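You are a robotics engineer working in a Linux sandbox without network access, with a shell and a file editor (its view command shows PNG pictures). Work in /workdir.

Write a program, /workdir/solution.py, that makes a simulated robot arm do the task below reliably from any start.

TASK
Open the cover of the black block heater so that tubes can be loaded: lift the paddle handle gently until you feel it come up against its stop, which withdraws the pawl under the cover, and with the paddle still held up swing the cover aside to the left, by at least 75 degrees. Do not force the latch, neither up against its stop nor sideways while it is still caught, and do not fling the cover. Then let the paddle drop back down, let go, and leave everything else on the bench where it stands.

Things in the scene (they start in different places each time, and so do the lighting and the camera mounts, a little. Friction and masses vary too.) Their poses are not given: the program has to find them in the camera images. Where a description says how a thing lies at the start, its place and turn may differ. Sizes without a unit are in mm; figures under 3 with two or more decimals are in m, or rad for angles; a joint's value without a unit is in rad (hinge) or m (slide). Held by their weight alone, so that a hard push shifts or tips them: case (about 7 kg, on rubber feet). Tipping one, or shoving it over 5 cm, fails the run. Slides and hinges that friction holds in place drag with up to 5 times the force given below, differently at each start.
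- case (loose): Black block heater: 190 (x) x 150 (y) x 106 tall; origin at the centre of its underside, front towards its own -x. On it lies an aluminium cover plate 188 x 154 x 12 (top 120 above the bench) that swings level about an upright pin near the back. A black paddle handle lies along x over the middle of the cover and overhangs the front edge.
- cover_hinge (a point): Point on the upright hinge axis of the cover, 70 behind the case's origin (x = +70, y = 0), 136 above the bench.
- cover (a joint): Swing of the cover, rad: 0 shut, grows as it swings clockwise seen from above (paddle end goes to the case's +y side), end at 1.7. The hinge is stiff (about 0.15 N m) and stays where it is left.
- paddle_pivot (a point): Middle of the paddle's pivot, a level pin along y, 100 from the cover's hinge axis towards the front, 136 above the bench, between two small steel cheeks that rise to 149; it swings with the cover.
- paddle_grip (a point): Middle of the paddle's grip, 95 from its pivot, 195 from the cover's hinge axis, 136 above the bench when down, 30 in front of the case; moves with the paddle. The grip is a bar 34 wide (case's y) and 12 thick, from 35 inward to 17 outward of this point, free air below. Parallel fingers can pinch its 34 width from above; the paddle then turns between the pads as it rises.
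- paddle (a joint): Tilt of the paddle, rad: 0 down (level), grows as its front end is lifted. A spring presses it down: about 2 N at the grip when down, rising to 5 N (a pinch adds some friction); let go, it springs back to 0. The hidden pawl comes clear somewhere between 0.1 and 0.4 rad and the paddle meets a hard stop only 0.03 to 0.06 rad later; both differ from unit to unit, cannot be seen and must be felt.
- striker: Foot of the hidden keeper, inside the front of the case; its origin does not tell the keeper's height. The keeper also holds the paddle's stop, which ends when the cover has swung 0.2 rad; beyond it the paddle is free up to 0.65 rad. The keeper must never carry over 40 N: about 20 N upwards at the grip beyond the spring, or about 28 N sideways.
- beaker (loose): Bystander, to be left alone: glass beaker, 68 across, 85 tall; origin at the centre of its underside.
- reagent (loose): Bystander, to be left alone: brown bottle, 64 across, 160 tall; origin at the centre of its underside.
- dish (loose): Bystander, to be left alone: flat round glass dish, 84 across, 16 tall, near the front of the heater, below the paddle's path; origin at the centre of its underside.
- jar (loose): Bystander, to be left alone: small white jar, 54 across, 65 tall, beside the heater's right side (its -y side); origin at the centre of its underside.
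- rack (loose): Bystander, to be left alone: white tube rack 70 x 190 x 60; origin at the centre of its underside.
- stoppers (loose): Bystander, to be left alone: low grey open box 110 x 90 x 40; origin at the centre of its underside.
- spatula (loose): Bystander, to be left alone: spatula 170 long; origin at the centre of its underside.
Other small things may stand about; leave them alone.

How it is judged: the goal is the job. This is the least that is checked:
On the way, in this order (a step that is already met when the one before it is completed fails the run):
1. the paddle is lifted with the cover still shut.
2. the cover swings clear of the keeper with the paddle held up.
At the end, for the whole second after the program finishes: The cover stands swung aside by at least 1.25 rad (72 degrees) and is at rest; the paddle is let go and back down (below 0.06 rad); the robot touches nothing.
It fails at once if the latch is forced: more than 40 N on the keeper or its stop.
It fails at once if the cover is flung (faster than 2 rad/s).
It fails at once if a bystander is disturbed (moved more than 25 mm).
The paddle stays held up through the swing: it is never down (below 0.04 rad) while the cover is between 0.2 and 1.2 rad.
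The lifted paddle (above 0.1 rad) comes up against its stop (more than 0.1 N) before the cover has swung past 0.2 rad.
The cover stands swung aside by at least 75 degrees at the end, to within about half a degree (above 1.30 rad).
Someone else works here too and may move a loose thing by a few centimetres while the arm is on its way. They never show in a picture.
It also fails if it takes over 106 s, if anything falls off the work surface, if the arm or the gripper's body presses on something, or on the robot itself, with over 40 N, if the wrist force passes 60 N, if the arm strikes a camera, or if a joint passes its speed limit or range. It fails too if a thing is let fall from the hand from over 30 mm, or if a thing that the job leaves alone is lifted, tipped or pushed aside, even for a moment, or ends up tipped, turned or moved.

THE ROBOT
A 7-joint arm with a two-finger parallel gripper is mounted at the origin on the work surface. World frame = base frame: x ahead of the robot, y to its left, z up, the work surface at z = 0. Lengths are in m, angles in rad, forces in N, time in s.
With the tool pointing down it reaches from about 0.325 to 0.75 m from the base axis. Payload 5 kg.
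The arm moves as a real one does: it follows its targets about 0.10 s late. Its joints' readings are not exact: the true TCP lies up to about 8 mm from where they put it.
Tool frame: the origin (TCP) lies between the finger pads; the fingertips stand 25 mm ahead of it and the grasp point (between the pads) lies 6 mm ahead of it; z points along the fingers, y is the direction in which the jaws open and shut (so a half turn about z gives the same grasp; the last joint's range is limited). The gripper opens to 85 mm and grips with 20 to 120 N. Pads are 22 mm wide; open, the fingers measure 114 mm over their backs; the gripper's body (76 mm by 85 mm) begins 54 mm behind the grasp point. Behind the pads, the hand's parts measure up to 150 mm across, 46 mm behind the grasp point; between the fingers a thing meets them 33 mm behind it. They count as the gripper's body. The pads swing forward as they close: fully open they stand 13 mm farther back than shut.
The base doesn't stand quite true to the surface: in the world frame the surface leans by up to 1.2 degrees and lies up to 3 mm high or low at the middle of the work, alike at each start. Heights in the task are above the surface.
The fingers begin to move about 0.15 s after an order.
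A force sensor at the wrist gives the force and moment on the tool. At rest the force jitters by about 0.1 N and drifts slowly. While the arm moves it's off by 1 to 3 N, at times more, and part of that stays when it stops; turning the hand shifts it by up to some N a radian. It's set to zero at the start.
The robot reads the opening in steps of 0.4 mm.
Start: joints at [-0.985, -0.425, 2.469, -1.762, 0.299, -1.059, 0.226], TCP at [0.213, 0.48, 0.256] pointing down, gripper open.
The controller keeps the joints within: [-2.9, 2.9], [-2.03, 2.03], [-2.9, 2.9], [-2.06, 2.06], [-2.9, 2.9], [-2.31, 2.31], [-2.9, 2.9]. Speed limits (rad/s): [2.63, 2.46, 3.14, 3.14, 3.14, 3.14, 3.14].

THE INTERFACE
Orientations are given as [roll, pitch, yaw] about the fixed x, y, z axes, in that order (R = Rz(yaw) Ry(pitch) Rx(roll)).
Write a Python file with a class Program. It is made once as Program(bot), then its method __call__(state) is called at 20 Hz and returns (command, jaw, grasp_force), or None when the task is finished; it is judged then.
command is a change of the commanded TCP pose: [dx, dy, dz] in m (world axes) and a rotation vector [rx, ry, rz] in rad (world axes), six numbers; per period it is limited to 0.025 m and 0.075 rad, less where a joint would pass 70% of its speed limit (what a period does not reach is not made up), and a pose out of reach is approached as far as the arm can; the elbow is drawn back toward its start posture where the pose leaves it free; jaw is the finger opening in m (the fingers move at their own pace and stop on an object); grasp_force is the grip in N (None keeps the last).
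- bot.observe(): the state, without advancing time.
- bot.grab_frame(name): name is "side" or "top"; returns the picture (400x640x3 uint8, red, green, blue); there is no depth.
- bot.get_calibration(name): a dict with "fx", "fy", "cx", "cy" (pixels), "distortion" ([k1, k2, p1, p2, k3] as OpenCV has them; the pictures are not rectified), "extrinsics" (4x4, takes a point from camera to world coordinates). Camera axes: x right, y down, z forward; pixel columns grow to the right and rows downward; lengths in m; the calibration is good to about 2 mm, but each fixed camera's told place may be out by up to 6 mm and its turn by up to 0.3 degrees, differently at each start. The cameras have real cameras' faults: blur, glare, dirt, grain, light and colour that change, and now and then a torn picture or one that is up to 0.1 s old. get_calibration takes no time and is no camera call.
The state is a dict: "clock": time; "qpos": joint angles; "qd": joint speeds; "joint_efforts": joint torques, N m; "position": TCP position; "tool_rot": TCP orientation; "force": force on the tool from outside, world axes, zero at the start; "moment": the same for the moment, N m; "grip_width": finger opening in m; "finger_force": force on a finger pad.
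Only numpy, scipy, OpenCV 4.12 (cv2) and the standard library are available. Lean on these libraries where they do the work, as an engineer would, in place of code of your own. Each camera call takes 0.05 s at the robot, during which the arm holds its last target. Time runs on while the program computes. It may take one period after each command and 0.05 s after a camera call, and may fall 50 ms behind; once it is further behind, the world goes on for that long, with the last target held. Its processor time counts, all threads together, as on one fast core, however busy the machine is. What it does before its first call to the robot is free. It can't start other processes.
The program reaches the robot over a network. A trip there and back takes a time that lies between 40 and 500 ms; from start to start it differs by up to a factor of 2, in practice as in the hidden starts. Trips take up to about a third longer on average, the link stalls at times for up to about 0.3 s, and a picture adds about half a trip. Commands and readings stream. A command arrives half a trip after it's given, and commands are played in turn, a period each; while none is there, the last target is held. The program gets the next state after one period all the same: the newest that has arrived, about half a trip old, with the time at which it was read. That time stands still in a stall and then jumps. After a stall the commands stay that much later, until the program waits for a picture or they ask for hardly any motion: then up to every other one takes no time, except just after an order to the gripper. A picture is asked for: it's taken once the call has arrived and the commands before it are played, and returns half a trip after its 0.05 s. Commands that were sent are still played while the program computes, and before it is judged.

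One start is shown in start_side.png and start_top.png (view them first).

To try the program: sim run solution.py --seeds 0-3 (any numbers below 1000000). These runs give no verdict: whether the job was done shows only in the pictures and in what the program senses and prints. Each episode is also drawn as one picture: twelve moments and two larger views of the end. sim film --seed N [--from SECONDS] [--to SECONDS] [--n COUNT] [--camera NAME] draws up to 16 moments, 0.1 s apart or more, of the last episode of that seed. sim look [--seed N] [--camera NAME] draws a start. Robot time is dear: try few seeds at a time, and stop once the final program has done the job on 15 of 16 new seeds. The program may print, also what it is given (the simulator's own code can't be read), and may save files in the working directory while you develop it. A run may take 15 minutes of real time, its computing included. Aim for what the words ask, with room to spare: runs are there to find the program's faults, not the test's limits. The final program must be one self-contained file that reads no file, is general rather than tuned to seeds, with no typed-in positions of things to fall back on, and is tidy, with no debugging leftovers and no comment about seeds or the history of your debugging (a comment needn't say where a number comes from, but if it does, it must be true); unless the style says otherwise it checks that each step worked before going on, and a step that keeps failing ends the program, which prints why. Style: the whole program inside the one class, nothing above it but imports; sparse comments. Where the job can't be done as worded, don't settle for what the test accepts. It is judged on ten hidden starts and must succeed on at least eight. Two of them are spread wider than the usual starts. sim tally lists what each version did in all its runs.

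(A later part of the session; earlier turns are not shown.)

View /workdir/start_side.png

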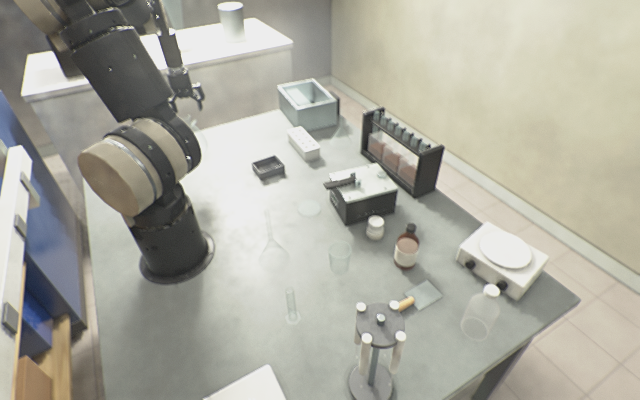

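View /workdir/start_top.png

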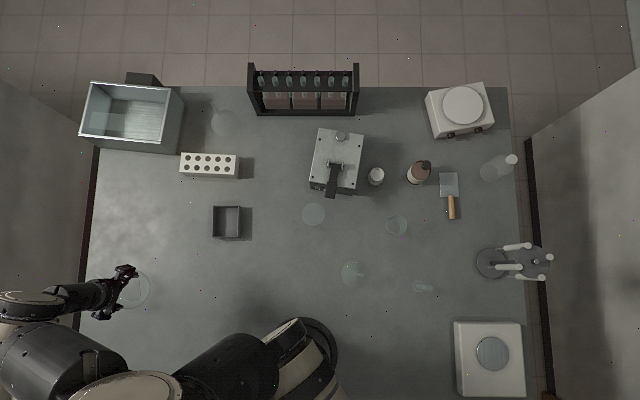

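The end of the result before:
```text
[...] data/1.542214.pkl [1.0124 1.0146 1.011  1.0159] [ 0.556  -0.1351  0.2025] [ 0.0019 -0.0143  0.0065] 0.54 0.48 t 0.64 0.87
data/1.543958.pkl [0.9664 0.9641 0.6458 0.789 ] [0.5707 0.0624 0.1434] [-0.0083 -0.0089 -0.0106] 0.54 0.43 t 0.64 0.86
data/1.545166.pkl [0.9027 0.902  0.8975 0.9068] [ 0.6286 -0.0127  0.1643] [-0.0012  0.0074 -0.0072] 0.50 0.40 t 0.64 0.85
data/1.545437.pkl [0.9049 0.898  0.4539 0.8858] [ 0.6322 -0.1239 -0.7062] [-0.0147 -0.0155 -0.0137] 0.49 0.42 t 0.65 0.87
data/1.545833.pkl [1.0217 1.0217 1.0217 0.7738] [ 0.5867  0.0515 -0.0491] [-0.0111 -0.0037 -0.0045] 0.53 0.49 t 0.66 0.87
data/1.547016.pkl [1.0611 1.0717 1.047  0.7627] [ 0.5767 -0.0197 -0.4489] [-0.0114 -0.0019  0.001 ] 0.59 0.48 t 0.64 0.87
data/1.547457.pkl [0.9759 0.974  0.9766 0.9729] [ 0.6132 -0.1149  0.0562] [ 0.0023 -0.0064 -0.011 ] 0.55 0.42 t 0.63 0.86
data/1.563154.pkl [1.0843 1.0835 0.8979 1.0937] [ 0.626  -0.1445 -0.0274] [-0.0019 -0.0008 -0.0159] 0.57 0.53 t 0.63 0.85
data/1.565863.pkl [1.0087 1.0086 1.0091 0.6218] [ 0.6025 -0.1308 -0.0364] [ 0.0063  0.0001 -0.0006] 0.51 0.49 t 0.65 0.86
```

```bash
cd /workdir; python3 plot.py fez 1.493527 1.507948
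```

View /workdir/pics/plot.png

View /workdir/pics/film_12_1.png

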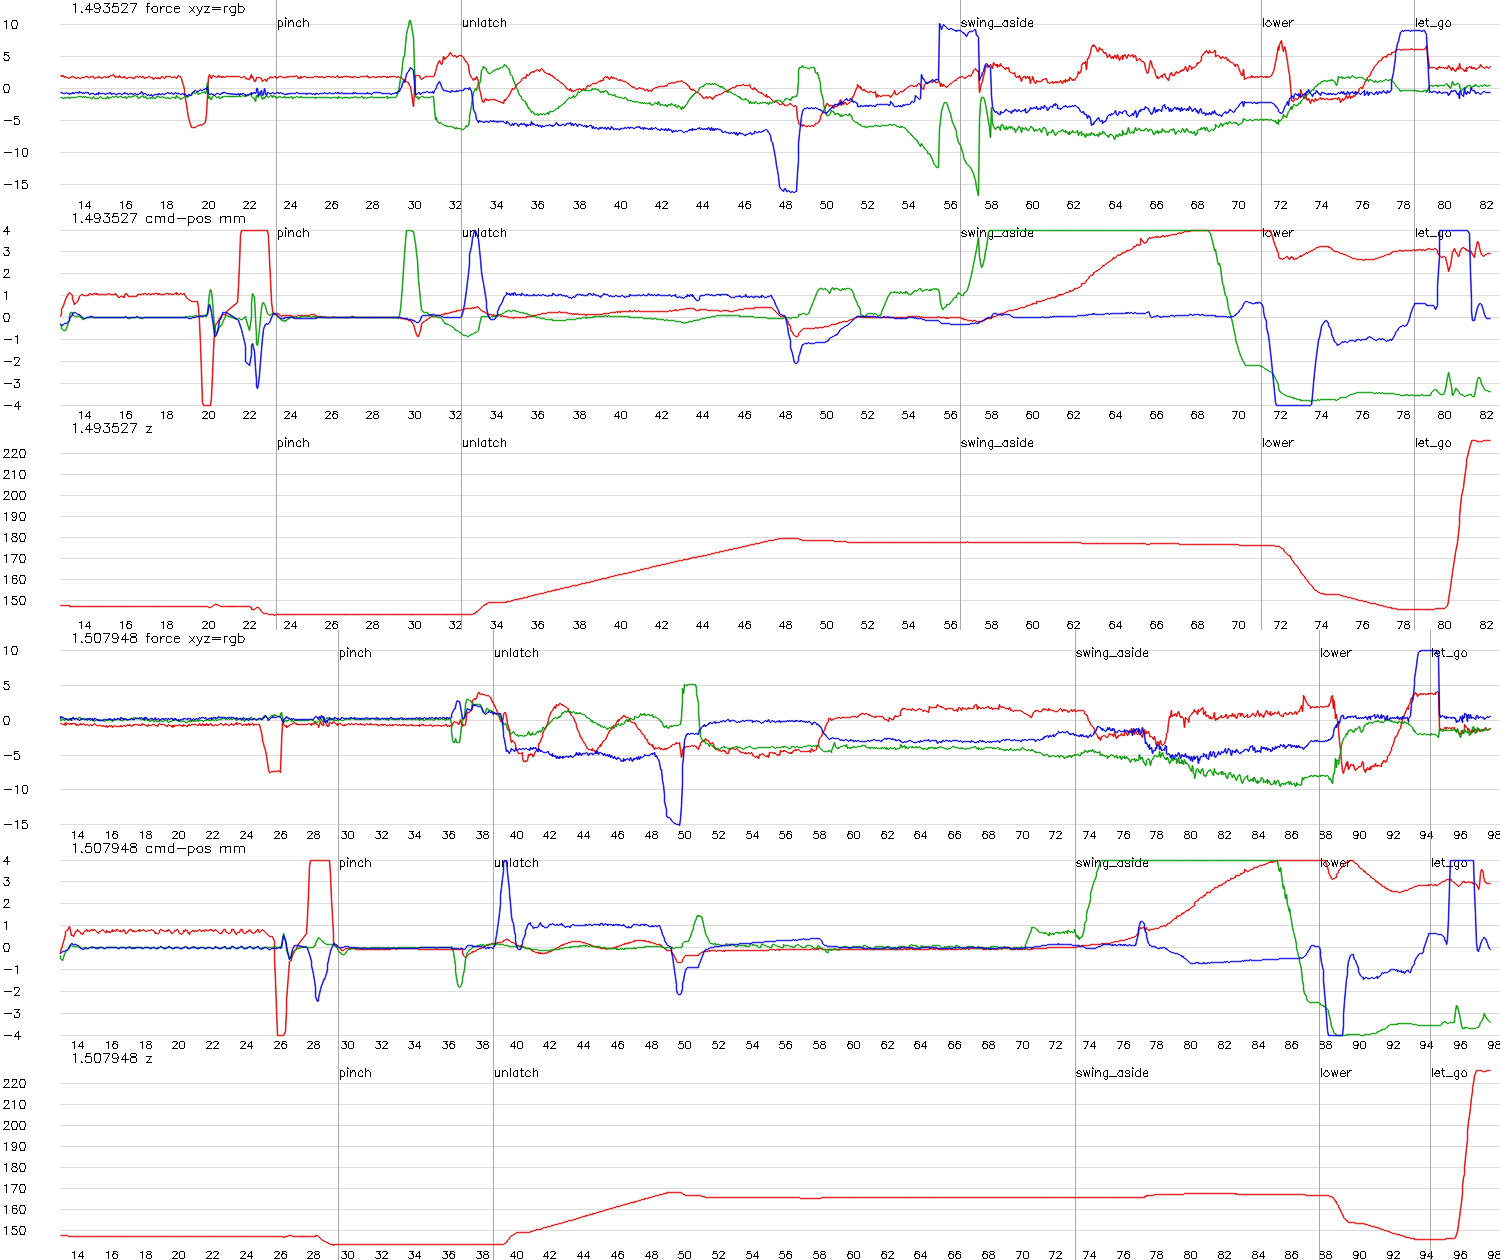

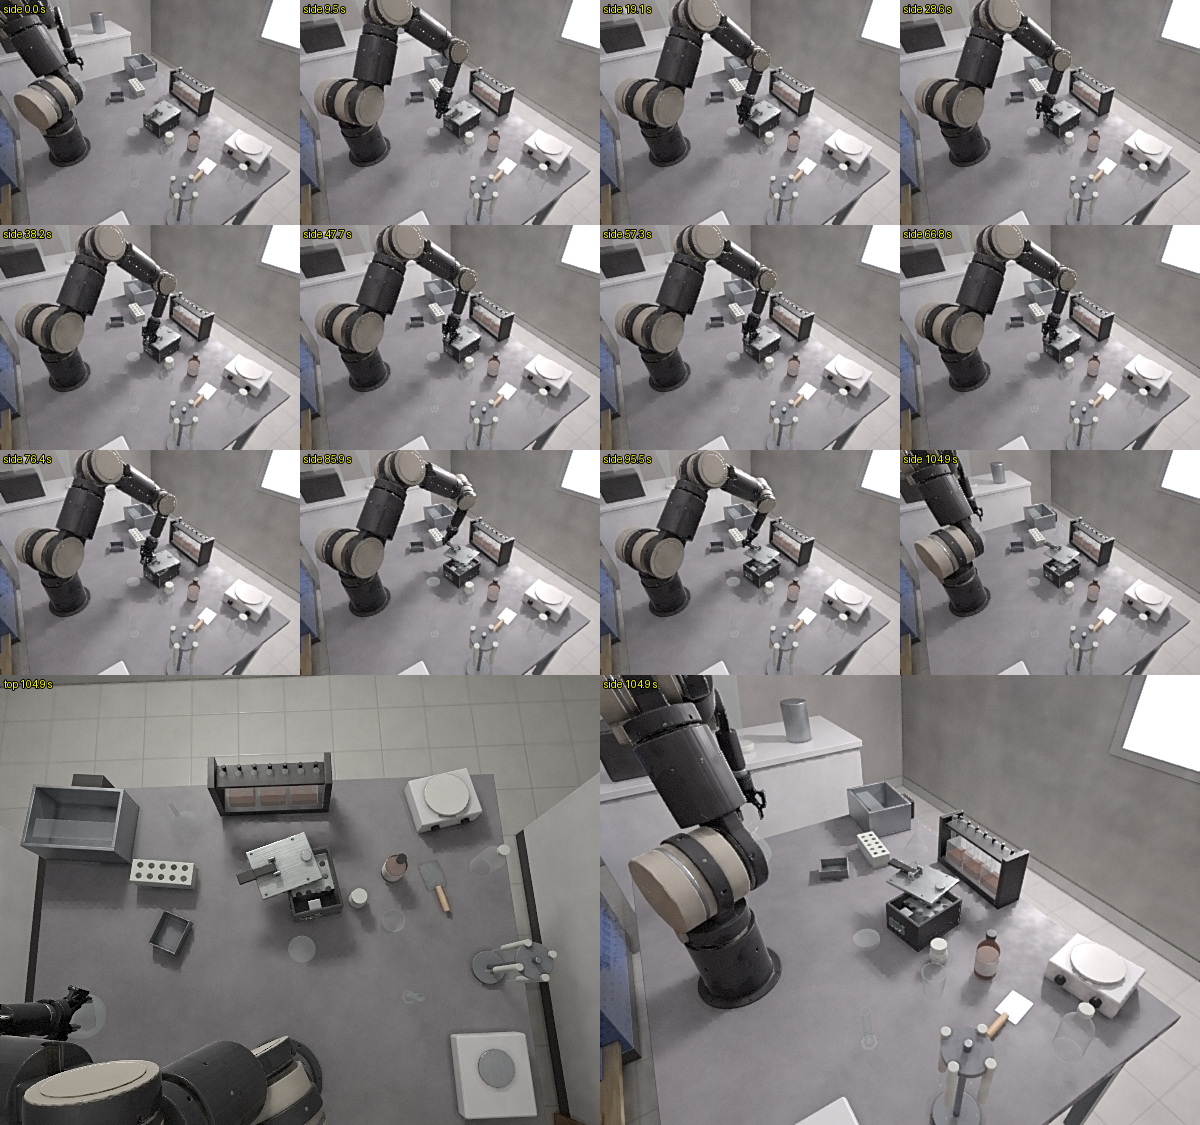

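```bash
cd /workdir; python3 -c "
import pickle,numpy as np
np.set_printoptions(precision=2,suppress=True,linewidth=220)
for k,a,b in(('1.493527',46.8,58.5),('1.507948',48,53)):
    L=[l for l in pickle.load(open('log/%s.pkl'%k,'rb'))[0] if a<l['clock']<b];o=L[0]
    for l in L[::3]: print('%.2f'%l['clock'],(l['p']-o['p'])*1e3,(l['position']-o['p'])*1e3,(l['qpos']-o['qpos'])*1e3,l['force']-l['tare'],'%.3f'%abs(l['qd']).max())
"
```

```text
46.83 [0. 0. 0.] [-0.4   0.16 -0.92] [0. 0. 0. 0. 0. 0. 0.] [-1.92 -0.2  -6.32] 0.007
46.97 [ 0.12 -0.06  0.33] [-0.3   0.11 -0.61] [-0.1   0.22 -0.18  0.69 -0.18 -0.92  0.23] [-2.13  0.01 -6.15] 0.006
47.12 [ 0.24 -0.13  0.67] [-0.18  0.06 -0.27] [-0.23  0.46 -0.37  1.45 -0.38 -1.9   0.43] [-2.51  0.13 -6.13] 0.007
47.24 [ 0.36 -0.19  1.  ] [-0.07  0.01  0.01] [-0.32  0.67 -0.55  2.07 -0.54 -2.68  0.63] [-2.7   0.36 -6.11] 0.008
47.42 [ 0.47 -0.25  1.34] [ 0.08 -0.06  0.41] [-0.45  0.95 -0.79  2.98 -0.79 -3.83  0.9 ] [-2.81  0.16 -5.65] 0.006
47.56 [ 0.59 -0.31  1.67] [ 0.19 -0.11  0.7 ] [-0.55  1.18 -0.97  3.63 -0.98 -4.63  1.12] [-3.25  0.55 -6.35] 0.006
47.71 [ 0.66 -0.36  1.9 ] [ 0.31 -0.16  1.01] [-0.67  1.41 -1.13  4.35 -1.17 -5.53  1.32] [-3.73  0.74 -7.75] 0.008
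47.86 [ 0.66 -0.36  1.9 ] [ 0.44 -0.22  1.29] [-0.76  1.57 -1.31  5.04 -1.37 -6.34  1.56] [ -3.63   1.01 -10.04] 0.005
48.01 [ 0.66 -0.36  1.9 ] [ 0.56 -0.27  1.59] [-0.85  1.79 -1.5   5.72 -1.58 -7.19  1.77] [ -3.96   1.26 -13.02] 0.007
48.16 [ 0.66 -0.36  1.9 ] [ 0.63 -0.31  1.78] [-0.95  1.95 -1.59  6.13 -1.66 -7.68  1.87] [ -4.23   1.04 -15.07] 0.002
48.28 [ 0.66 -0.36  1.9 ] [ 0.63 -0.33  1.81] [-0.98  2.   -1.58  6.17 -1.73 -7.77  1.93] [ -4.25   1.37 -14.9 ] 0.003
48.42 [ 0.5  -0.28  1.44] [ 0.64 -0.34  1.84] [-0.97  2.04 -1.58  6.21 -1.8  -7.82  2.02] [ -4.23   1.57 -15.43] 0.002
48.61 [ 0.16 -0.13  0.52] [ 0.67 -0.32  1.88] [-0.97  2.14 -1.58  6.25 -1.8  -7.84  2.  ] [ -3.93   1.22 -15.56] 0.002
48.77 [-0.09 -0.02 -0.17] [ 0.66 -0.34  1.88] [-0.97  2.14 -1.58  6.22 -1.86 -7.84  2.  ] [ -4.16   1.94 -15.52] 0.002
48.92 [-0.12 -0.01 -0.23] [ 0.67 -0.36  1.83] [-0.96  2.15 -1.58  6.08 -1.83 -7.6   1.99] [ -5.61   3.13 -12.61] 0.011
49.03 [-0.12 -0.01 -0.23] [ 0.47 -0.43  1.45] [-0.94  2.17 -1.33  4.81 -1.79 -6.15  1.67] [-4.85  7.26 -6.29] 0.013
49.21 [-0.12 -0.01 -0.23] [ 0.28 -0.38  0.98] [-0.95  2.18 -0.65  3.44 -1.77 -4.43  1.36] [-4.88  7.27 -2.54] 0.004
49.36 [-0.12 -0.01 -0.23] [ 0.27 -0.35  0.94] [-0.95  2.18 -0.62  3.34 -1.7  -4.27  1.36] [-5.13  7.31 -2.38] 0.002
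49.52 [-0.07  0.09 -0.23] [ 0.27 -0.36  0.94] [-0.94  2.18 -0.62  3.33 -1.71 -4.27  1.36] [-5.18  7.23 -2.37] 0.002
49.66 [ 0.07  0.42 -0.23] [ 0.28 -0.36  0.94] [-0.96  2.18 -0.63  3.34 -1.7  -4.27  1.37] [-5.1   7.25 -2.46] 0.002
49.83 [ 0.22  0.74 -0.23] [ 0.27 -0.33  0.93] [-0.96  2.17 -0.54  3.34 -1.71 -4.27  1.37] [-5.13  6.43 -2.35] 0.001
49.96 [ 0.36  1.06 -0.23] [ 0.28 -0.32  0.93] [-0.97  2.17 -0.54  3.35 -1.66 -4.24  1.37] [-5.12  5.87 -2.59] 0.004
50.11 [ 0.42  1.19 -0.23] [ 0.31 -0.2   0.91] [-0.98  2.17 -0.56  3.34 -1.28 -4.12  2.65] [-5.06  2.89 -2.79] 0.008
50.24 [ 0.48  1.32 -0.23] [ 0.33 -0.08  0.89] [-0.98  2.17 -0.57  3.32 -0.9  -4.04  3.84] [-5.31  0.46 -3.08] 0.010
50.42 [ 0.53  1.45 -0.23] [0.4  0.19 0.82] [-0.98  2.09 -0.59  3.31 -0.07 -3.74  5.58] [-5.01 -0.91 -2.96] 0.012
50.57 [ 0.68  1.77 -0.23] [0.44 0.41 0.67] [-0.98  1.78 -0.57  3.33  0.61 -3.47  6.18] [-4.93 -0.14 -2.22] 0.003
50.71 [ 0.74  1.9  -0.23] [0.48 0.59 0.59] [-0.98  1.66 -0.57  3.31  1.19 -3.23  6.88] [-5.27 -0.47 -1.9 ] 0.004
50.85 [ 0.8   2.03 -0.23] [0.52 0.7  0.53] [-0.99  1.57 -0.59  3.32  1.56 -3.09  7.59] [-5.22 -0.44 -1.76] 0.010
51.02 [ 0.94  2.35 -0.23] [0.64 1.14 0.34] [-0.98  1.25 -0.58  3.32  2.92 -2.53  9.21] [-4.41 -1.32 -1.84] 0.009
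51.16 [ 1.    2.48 -0.23] [0.64 1.22 0.22] [-0.97  1.   -0.57  3.34  3.2  -2.4   9.83] [-5.09 -0.91 -1.38] 0.006
51.29 [ 1.1   2.7  -0.23] [0.71 1.44 0.15] [-0.98  0.9  -0.62  3.33  3.93 -2.13 10.85] [-4.94 -0.67 -0.83] 0.010
51.48 [ 1.21  2.93 -0.23] [0.79 1.69 0.03] [-0.97  0.61 -0.9   3.33  5.04 -1.8  12.34] [-4.68 -0.75 -1.18] 0.007
51.62 [ 1.36  3.25 -0.23] [ 0.92  2.13 -0.1 ] [-0.47  0.42 -0.94  3.32  5.79 -1.35 13.76] [-4.26 -1.82 -1.17] 0.014
51.75 [ 1.36  3.25 -0.23] [ 1.04  2.51 -0.22] [ 0.02  0.19 -1.13  3.34  6.54 -1.   15.03] [-3.63 -2.74 -1.46] 0.010
51.92 [ 1.36  3.25 -0.23] [ 1.13  2.84 -0.3 ] [ 0.28  0.01 -1.2   3.42  7.25 -0.79 16.11] [-3.19 -3.17 -2.14] 0.008
52.06 [ 1.36  3.25 -0.23] [ 1.29  3.18 -0.27] [ 0.4  -0.04 -1.2   3.77  7.95 -0.81 17.17] [-3.61 -3.28 -2.03] 0.003
52.22 [ 1.36  3.25 -0.23] [ 1.32  3.21 -0.27] [ 0.39 -0.06 -1.2   3.83  8.02 -0.79 17.3 ] [-4.02 -3.27 -2.07] 0.002
52.37 [ 1.4   3.36 -0.23] [ 1.34  3.21 -0.27] [ 0.41 -0.05 -1.2   3.85  7.99 -0.78 17.35] [-4.1  -3.24 -2.09] 0.002
52.52 [ 1.4   3.36 -0.23] [ 1.32  3.21 -0.27] [ 0.41 -0.06 -1.21  3.83  8.02 -0.8  17.4 ] [-3.99 -3.14 -2.02] 0.001
52.67 [ 1.4   3.36 -0.23] [ 1.33  3.2  -0.26] [ 0.39 -0.05 -1.21  3.84  8.01 -0.8  17.52] [-4.02 -3.05 -2.07] 0.004
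52.83 [ 1.4   3.36 -0.23] [ 1.36  3.27 -0.26] [ 0.41 -0.06 -1.19  3.92  8.14 -0.8  17.99] [-4.45 -2.92 -1.82] 0.002
52.97 [ 1.4   3.36 -0.23] [ 1.37  3.27 -0.25] [ 0.42 -0.05 -1.21  3.94  8.15 -0.8  18.07] [-4.71 -2.85 -1.87] 0.001
53.12 [ 1.55  3.68 -0.23] [ 1.37  3.28 -0.26] [ 0.41 -0.06 -1.2   3.93  8.15 -0.78 18.1 ] [-4.53 -2.76 -1.77] 0.001
53.26 [ 1.7   4.   -0.23] [ 1.37  3.28 -0.26] [ 0.4  -0.05 -1.2   3.93  8.16 -0.8  18.17] [-4.54 -2.76 -1.85] 0.002
53.42 [ 1.85  4.32 -0.23] [ 1.37  3.28 -0.25] [ 0.42 -0.05 -1.2   3.95  8.16 -0.81 18.57] [-4.75 -2.45 -1.7 ] 0.006
53.58 [ 2.    4.64 -0.23] [ 1.53  3.6  -0.22] [ 0.41 -0.05 -1.2   4.26  8.96 -0.8  20.06] [-4.24 -2.84 -2.03] 0.010
53.71 [ 2.15  4.96 -0.23] [ 1.67  3.9  -0.2 ] [ 0.41 -0.06 -1.2   4.53  9.71 -0.74 21.47] [-4.37 -2.84 -2.13] 0.011
53.87 [ 2.31  5.28 -0.23] [ 1.84  4.26 -0.19] [ 0.4  -0.06 -1.21  4.79 10.65 -0.58 23.17] [-4.21 -3.27 -2.12] 0.012
54.02 [ 2.46  5.6  -0.23] [ 1.99  4.6  -0.17] [ 0.41 -0.04 -1.21  5.02 11.53 -0.47 24.85] [-4.09 -3.22 -2.05] 0.008
54.17 [ 2.61  5.91 -0.23] [ 2.15  4.93 -0.19] [ 0.43 -0.12 -1.21  5.28 12.37 -0.33 26.48] [-3.9  -3.6  -1.88] 0.014
54.32 [ 2.77  6.23 -0.23] [ 2.28  5.28 -0.21] [ 0.61 -0.23 -1.2   5.51 13.09 -0.23 28.07] [-3.76 -4.36 -1.74] 0.012
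54.48 [ 2.92  6.55 -0.23] [ 2.42  5.6  -0.23] [ 0.68 -0.31 -1.23  5.76 13.86 -0.13 29.76] [-3.85 -4.86 -1.36] 0.009
54.59 [ 3.07  6.87 -0.23] [ 2.51  5.78 -0.21] [ 0.73 -0.37 -1.42  5.91 14.48 -0.12 30.94] [-4.18 -5.16 -1.38] 0.011
54.77 [ 3.23  7.18 -0.23] [ 2.66  6.07 -0.19] [ 0.8  -0.46 -1.61  6.18 15.37 -0.09 32.71] [-4.1  -5.65 -0.75] 0.009
54.92 [ 3.39  7.5  -0.23] [ 2.78  6.31 -0.19] [ 0.86 -0.54 -1.75  6.39 16.08 -0.03 34.23] [-4.58 -6.49 -0.87] 0.008
55.05 [ 3.5   7.72 -0.23] [ 2.94  6.62 -0.14] [ 0.94 -0.54 -1.9   6.69 16.91 -0.05 35.72] [-5.14 -6.1   2.18] 0.009
55.23 [ 3.65  8.04 -0.23] [ 3.06  6.88 -0.1 ] [ 1.   -0.56 -2.06  6.9  17.69 -0.04 37.48] [-4.61 -7.24  1.44] 0.010
55.37 [ 3.72  8.17 -0.23] [ 3.15  7.04 -0.1 ] [ 1.02 -0.63 -2.18  7.08 18.2  -0.04 38.64] [-4.58 -7.74  1.83] 0.006
55.52 [ 3.83  8.39 -0.23] [ 3.23  7.22 -0.11] [ 1.03 -0.7  -2.2   7.23 18.69  0.02 39.98] [-5.12 -8.91  2.  ] 0.011
55.65 [ 3.89  8.51 -0.23] [ 3.29  7.33 -0.1 ] [ 1.02 -0.77 -2.38  7.35 19.2   0.02 41.08] [-5.65 -9.38  2.02] 0.003
55.82 [ 3.95  8.64 -0.23] [ 3.45  7.66 -0.05] [ 1.04 -0.73 -2.36  7.66 19.94  0.02 42.05] [-2.96 -4.15 10.81] 0.025
55.98 [ 4.11  8.96 -0.23] [3.96 8.61 0.05] [ 1.39 -0.74 -2.35  8.62 21.83  0.14 44.25] [-2.14 -0.78 10.39] 0.009
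56.08 [ 4.27  9.27 -0.23] [4.07 8.84 0.05] [ 1.52 -0.74 -2.33  8.76 22.25  0.25 45.  ] [-1.63 -0.15 10.58] 0.004
56.27 [ 4.43  9.59 -0.23] [4.19 9.06 0.06] [ 1.53 -0.76 -2.35  8.96 22.79  0.34 46.47] [-2.03 -1.07  9.95] 0.009
56.42 [ 4.59  9.9  -0.23] [4.27 9.24 0.07] [ 1.54 -0.75 -2.35  9.08 23.27  0.41 47.88] [-2.49 -2.52 10.03] 0.008
56.54 [ 4.75 10.22 -0.23] [4.36 9.38 0.08] [ 1.53 -0.75 -2.35  9.22 23.63  0.46 49.07] [-2.6  -3.93  9.81] 0.010
56.72 [ 4.92 10.53 -0.23] [4.45 9.59 0.09] [ 1.52 -0.75 -2.36  9.37 24.18  0.53 50.79] [-3.23 -5.74  9.67] 0.011
56.87 [ 4.95 10.66 -0.22] [4.52 9.74 0.1 ] [ 1.51 -0.74 -2.37  9.47 24.61  0.6  52.1 ] [-3.68 -7.23  9.53] 0.012
57.00 [ 5.02 10.87 -0.21] [4.59 9.89 0.12] [ 1.52 -0.74 -2.42  9.59 25.02  0.63 53.39] [-4.54 -8.43  9.34] 0.008
57.16 [ 5.17 11.24 -0.19] [ 4.68 10.04  0.14] [ 1.5  -0.77 -2.59  9.72 25.63  0.66 54.92] [-4.89 -9.47  9.12] 0.009
57.32 [ 5.4  11.76 -0.18] [ 4.7  10.12  0.12] [ 1.51 -0.8  -2.59  9.72 25.87  0.75 55.83] [-5.05 -9.86  9.61] 0.006
57.48 [ 5.72 12.42 -0.17] [ 4.75 10.22  0.11] [ 1.49 -0.79 -2.61  9.72 26.21  0.88 57.  ] [ -4.76 -11.07   9.72] 0.008
57.62 [ 6.12 13.23 -0.16] [ 4.83 10.41  0.11] [ 1.49 -0.79 -2.72  9.78 26.86  1.02 58.72] [ -5.71 -13.04   8.92] 0.012
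57.77 [ 6.6  14.19 -0.15] [ 5.48 11.6   0.02] [ 1.66 -0.8  -2.9  10.27 30.13  2.25 61.94] [-3.87 -2.15  1.96] 0.049
57.92 [ 7.17 15.27 -0.14] [ 6.23 13.14  0.01] [ 2.72 -0.91 -2.88 11.29 32.78  3.03 66.64] [-0.67  0.23  3.12] 0.025
58.06 [ 7.84 16.48 -0.14] [ 6.5  13.79 -0.08] [ 3.05 -1.15 -2.9  11.61 34.2   3.45 69.85] [ 0.6  -1.71  4.36] 0.025
58.21 [ 8.59 17.81 -0.13] [ 6.79 14.37 -0.14] [ 3.16 -1.55 -3.57 12.02 36.46  3.7  73.95] [-0.56 -4.19  4.17] 0.029
58.33 [ 9.44 19.26 -0.14] [ 7.11 14.96 -0.15] [ 3.42 -1.87 -4.31 12.42 38.58  3.97 77.83] [ 0.5  -2.34 -0.37] 0.037
48.02 [0. 0. 0.] [-0.29 -0.06 -1.02] [0. 0. 0. 0. 0. 0. 0.] [-1.76  0.63 -5.29] 0.006
48.16 [0.08 0.02 0.35] [-0.21 -0.05 -0.7 ] [ 0.09  0.3  -0.29  0.52 -0.1  -0.85  0.05] [-2.3   0.31 -5.31] 0.006
48.31 [0.12 0.04 0.6 ] [-0.12 -0.04 -0.34] [ 0.19  0.64 -0.61  1.07 -0.21 -1.75  0.12] [-2.91  0.33 -5.27] 0.004
48.44 [0.19 0.06 0.95] [-0.04 -0.03 -0.03] [ 0.28  0.96 -0.9   1.55 -0.32 -2.54  0.19] [-3.07  0.2  -5.01] 0.008
48.57 [0.26 0.08 1.31] [ 0.07 -0.01  0.34] [ 0.4   1.33 -1.24  2.12 -0.42 -3.46  0.3 ] [-3.38 -0.2  -5.05] 0.004
48.76 [0.33 0.1  1.66] [0.18 0.01 0.7 ] [ 0.53  1.72 -1.57  2.63 -0.54 -4.26  0.38] [-3.4  -0.16 -5.35] 0.006
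48.92 [0.4  0.11 2.01] [0.26 0.05 1.01] [ 0.67  2.03 -1.85  3.11 -0.61 -5.08  0.38] [-3.21 -0.49 -6.35] 0.007
49.02 [0.4  0.11 2.01] [0.32 0.08 1.23] [ 0.75  2.27 -2.04  3.42 -0.65 -5.6   0.48] [-3.3  -0.79 -7.41] 0.008
49.21 [0.4  0.11 2.01] [0.43 0.13 1.62] [ 0.88  2.72 -2.4   4.   -0.68 -6.53  0.55] [ -3.3   -1.56 -10.95] 0.007
49.36 [0.4  0.11 2.01] [0.52 0.15 1.89] [ 0.97  2.99 -2.62  4.43 -0.79 -7.18  0.61] [ -3.38  -1.64 -13.96] 0.003
49.50 [0.4  0.11 2.01] [0.54 0.16 1.94] [ 1.04  3.04 -2.71  4.5  -0.82 -7.3   0.62] [ -3.04  -1.51 -14.23] 0.002
49.66 [0.34 0.1  1.79] [0.53 0.15 1.97] [ 1.06  3.05 -2.76  4.52 -0.82 -7.37  0.61] [ -2.87  -1.34 -14.73] 0.002
49.82 [0.13 0.06 0.94] [0.54 0.17 2.  ] [ 1.11  3.06 -2.83  4.55 -0.79 -7.44  0.6 ] [ -2.72  -1.18 -15.07] 0.001
49.95 [-0.09  0.03  0.09] [0.55 0.15 2.  ] [ 1.13  3.05 -2.87  4.57 -0.8  -7.45  0.61] [ -2.48  -1.19 -15.3 ] 0.002
50.08 [-0.15  0.02 -0.14] [0.53 0.15 2.  ] [ 1.12  3.03 -2.86  4.56 -0.8  -7.48  0.6 ] [ -2.46  -1.12 -15.34] 0.002
50.26 [-0.15  0.02 -0.14] [0.49 0.03 1.73] [ 1.15  2.96 -2.86  3.76 -0.77 -6.27  0.24] [-4.44  2.12 -9.3 ] 0.019
50.40 [-0.15  0.02 -0.14] [ 0.32 -0.19  1.09] [ 1.13  2.26 -2.71  2.51 -0.76 -4.37 -0.2 ] [-3.94  4.51 -3.24] 0.007
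50.55 [-0.15  0.02 -0.14] [ 0.25 -0.2   0.78] [ 1.15  1.8  -2.46  2.16 -0.77 -3.76 -0.24] [-3.97  4.35 -2.18] 0.002
50.71 [-0.17  0.13 -0.14] [ 0.25 -0.2   0.78] [ 1.15  1.8  -2.46  2.16 -0.78 -3.75 -0.27] [-4.03  4.45 -2.26] 0.002
50.85 [-0.23  0.48 -0.14] [ 0.25 -0.2   0.77] [ 1.14  1.78 -2.45  2.16 -0.77 -3.75 -0.27] [-3.89  4.56 -2.17] 0.001
51.01 [-0.29  0.83 -0.14] [ 0.25 -0.2   0.78] [ 1.13  1.8  -2.45  2.16 -0.77 -3.75 -0.25] [-3.91  4.52 -2.33] 0.001
51.13 [-0.34  1.18 -0.14] [ 0.26 -0.14  0.77] [ 1.15  1.8  -2.47  2.18 -0.59 -3.75 -0.25] [-3.95  3.21 -2.12] 0.002
51.32 [-0.39  1.42 -0.14] [0.14 0.05 0.57] [ 1.11  1.72 -2.46  1.77  0.25 -3.28  1.21] [-2.89 -1.22 -1.65] 0.010
51.42 [-0.41  1.56 -0.14] [0.08 0.2  0.37] [ 1.13  1.41 -2.51  1.6   0.92 -2.97  2.3 ] [-1.99 -3.   -1.29] 0.012
51.59 [-0.41  1.56 -0.14] [-0.09  0.74  0.04] [ 1.17  0.89 -2.5   1.54  2.66 -2.89  4.48] [-1.83 -3.28 -0.93] 0.013
51.75 [-0.41  1.56 -0.14] [-0.18  1.16 -0.07] [ 1.49  0.83 -2.5   1.38  3.58 -2.89  5.84] [-1.73 -3.75 -0.82] 0.005
51.91 [-0.41  1.56 -0.14] [-0.22  1.36 -0.11] [ 1.6   0.82 -2.51  1.32  4.09 -2.9   6.51] [-2.17 -3.99 -0.7 ] 0.003
52.04 [-0.41  1.56 -0.14] [-0.23  1.4  -0.12] [ 1.59  0.84 -2.49  1.31  4.19 -2.9   6.65] [-2.01 -4.05 -0.71] 0.003
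52.22 [-0.43  1.68 -0.14] [-0.25  1.54 -0.18] [ 1.59  0.83 -2.15  1.3   4.19 -2.9   6.82] [-2.84 -4.47 -0.67] 0.002
52.36 [-0.43  1.68 -0.14] [-0.26  1.55 -0.19] [ 1.59  0.82 -2.08  1.31  4.17 -2.9   6.92] [-2.85 -4.57 -0.57] 0.001
52.52 [-0.43  1.68 -0.14] [-0.26  1.6  -0.21] [ 1.6   0.83 -2.    1.31  4.18 -2.9   7.04] [-3.07 -4.68 -0.43] 0.002
52.67 [-0.43  1.68 -0.14] [-0.25  1.61 -0.21] [ 1.61  0.82 -1.99  1.33  4.19 -2.92  7.41] [-3.05 -4.52 -0.41] 0.002
52.77 [-0.43  1.68 -0.14] [-0.25  1.59 -0.21] [ 1.6   0.83 -2.01  1.32  4.18 -2.9   7.46] [-3.02 -4.45 -0.43] 0.001
52.97 [-0.45  1.79 -0.14] [-0.28  1.67 -0.25] [ 1.61  0.81 -1.81  1.3   4.19 -2.91  7.67] [-3.5  -4.65 -0.14] 0.002
```

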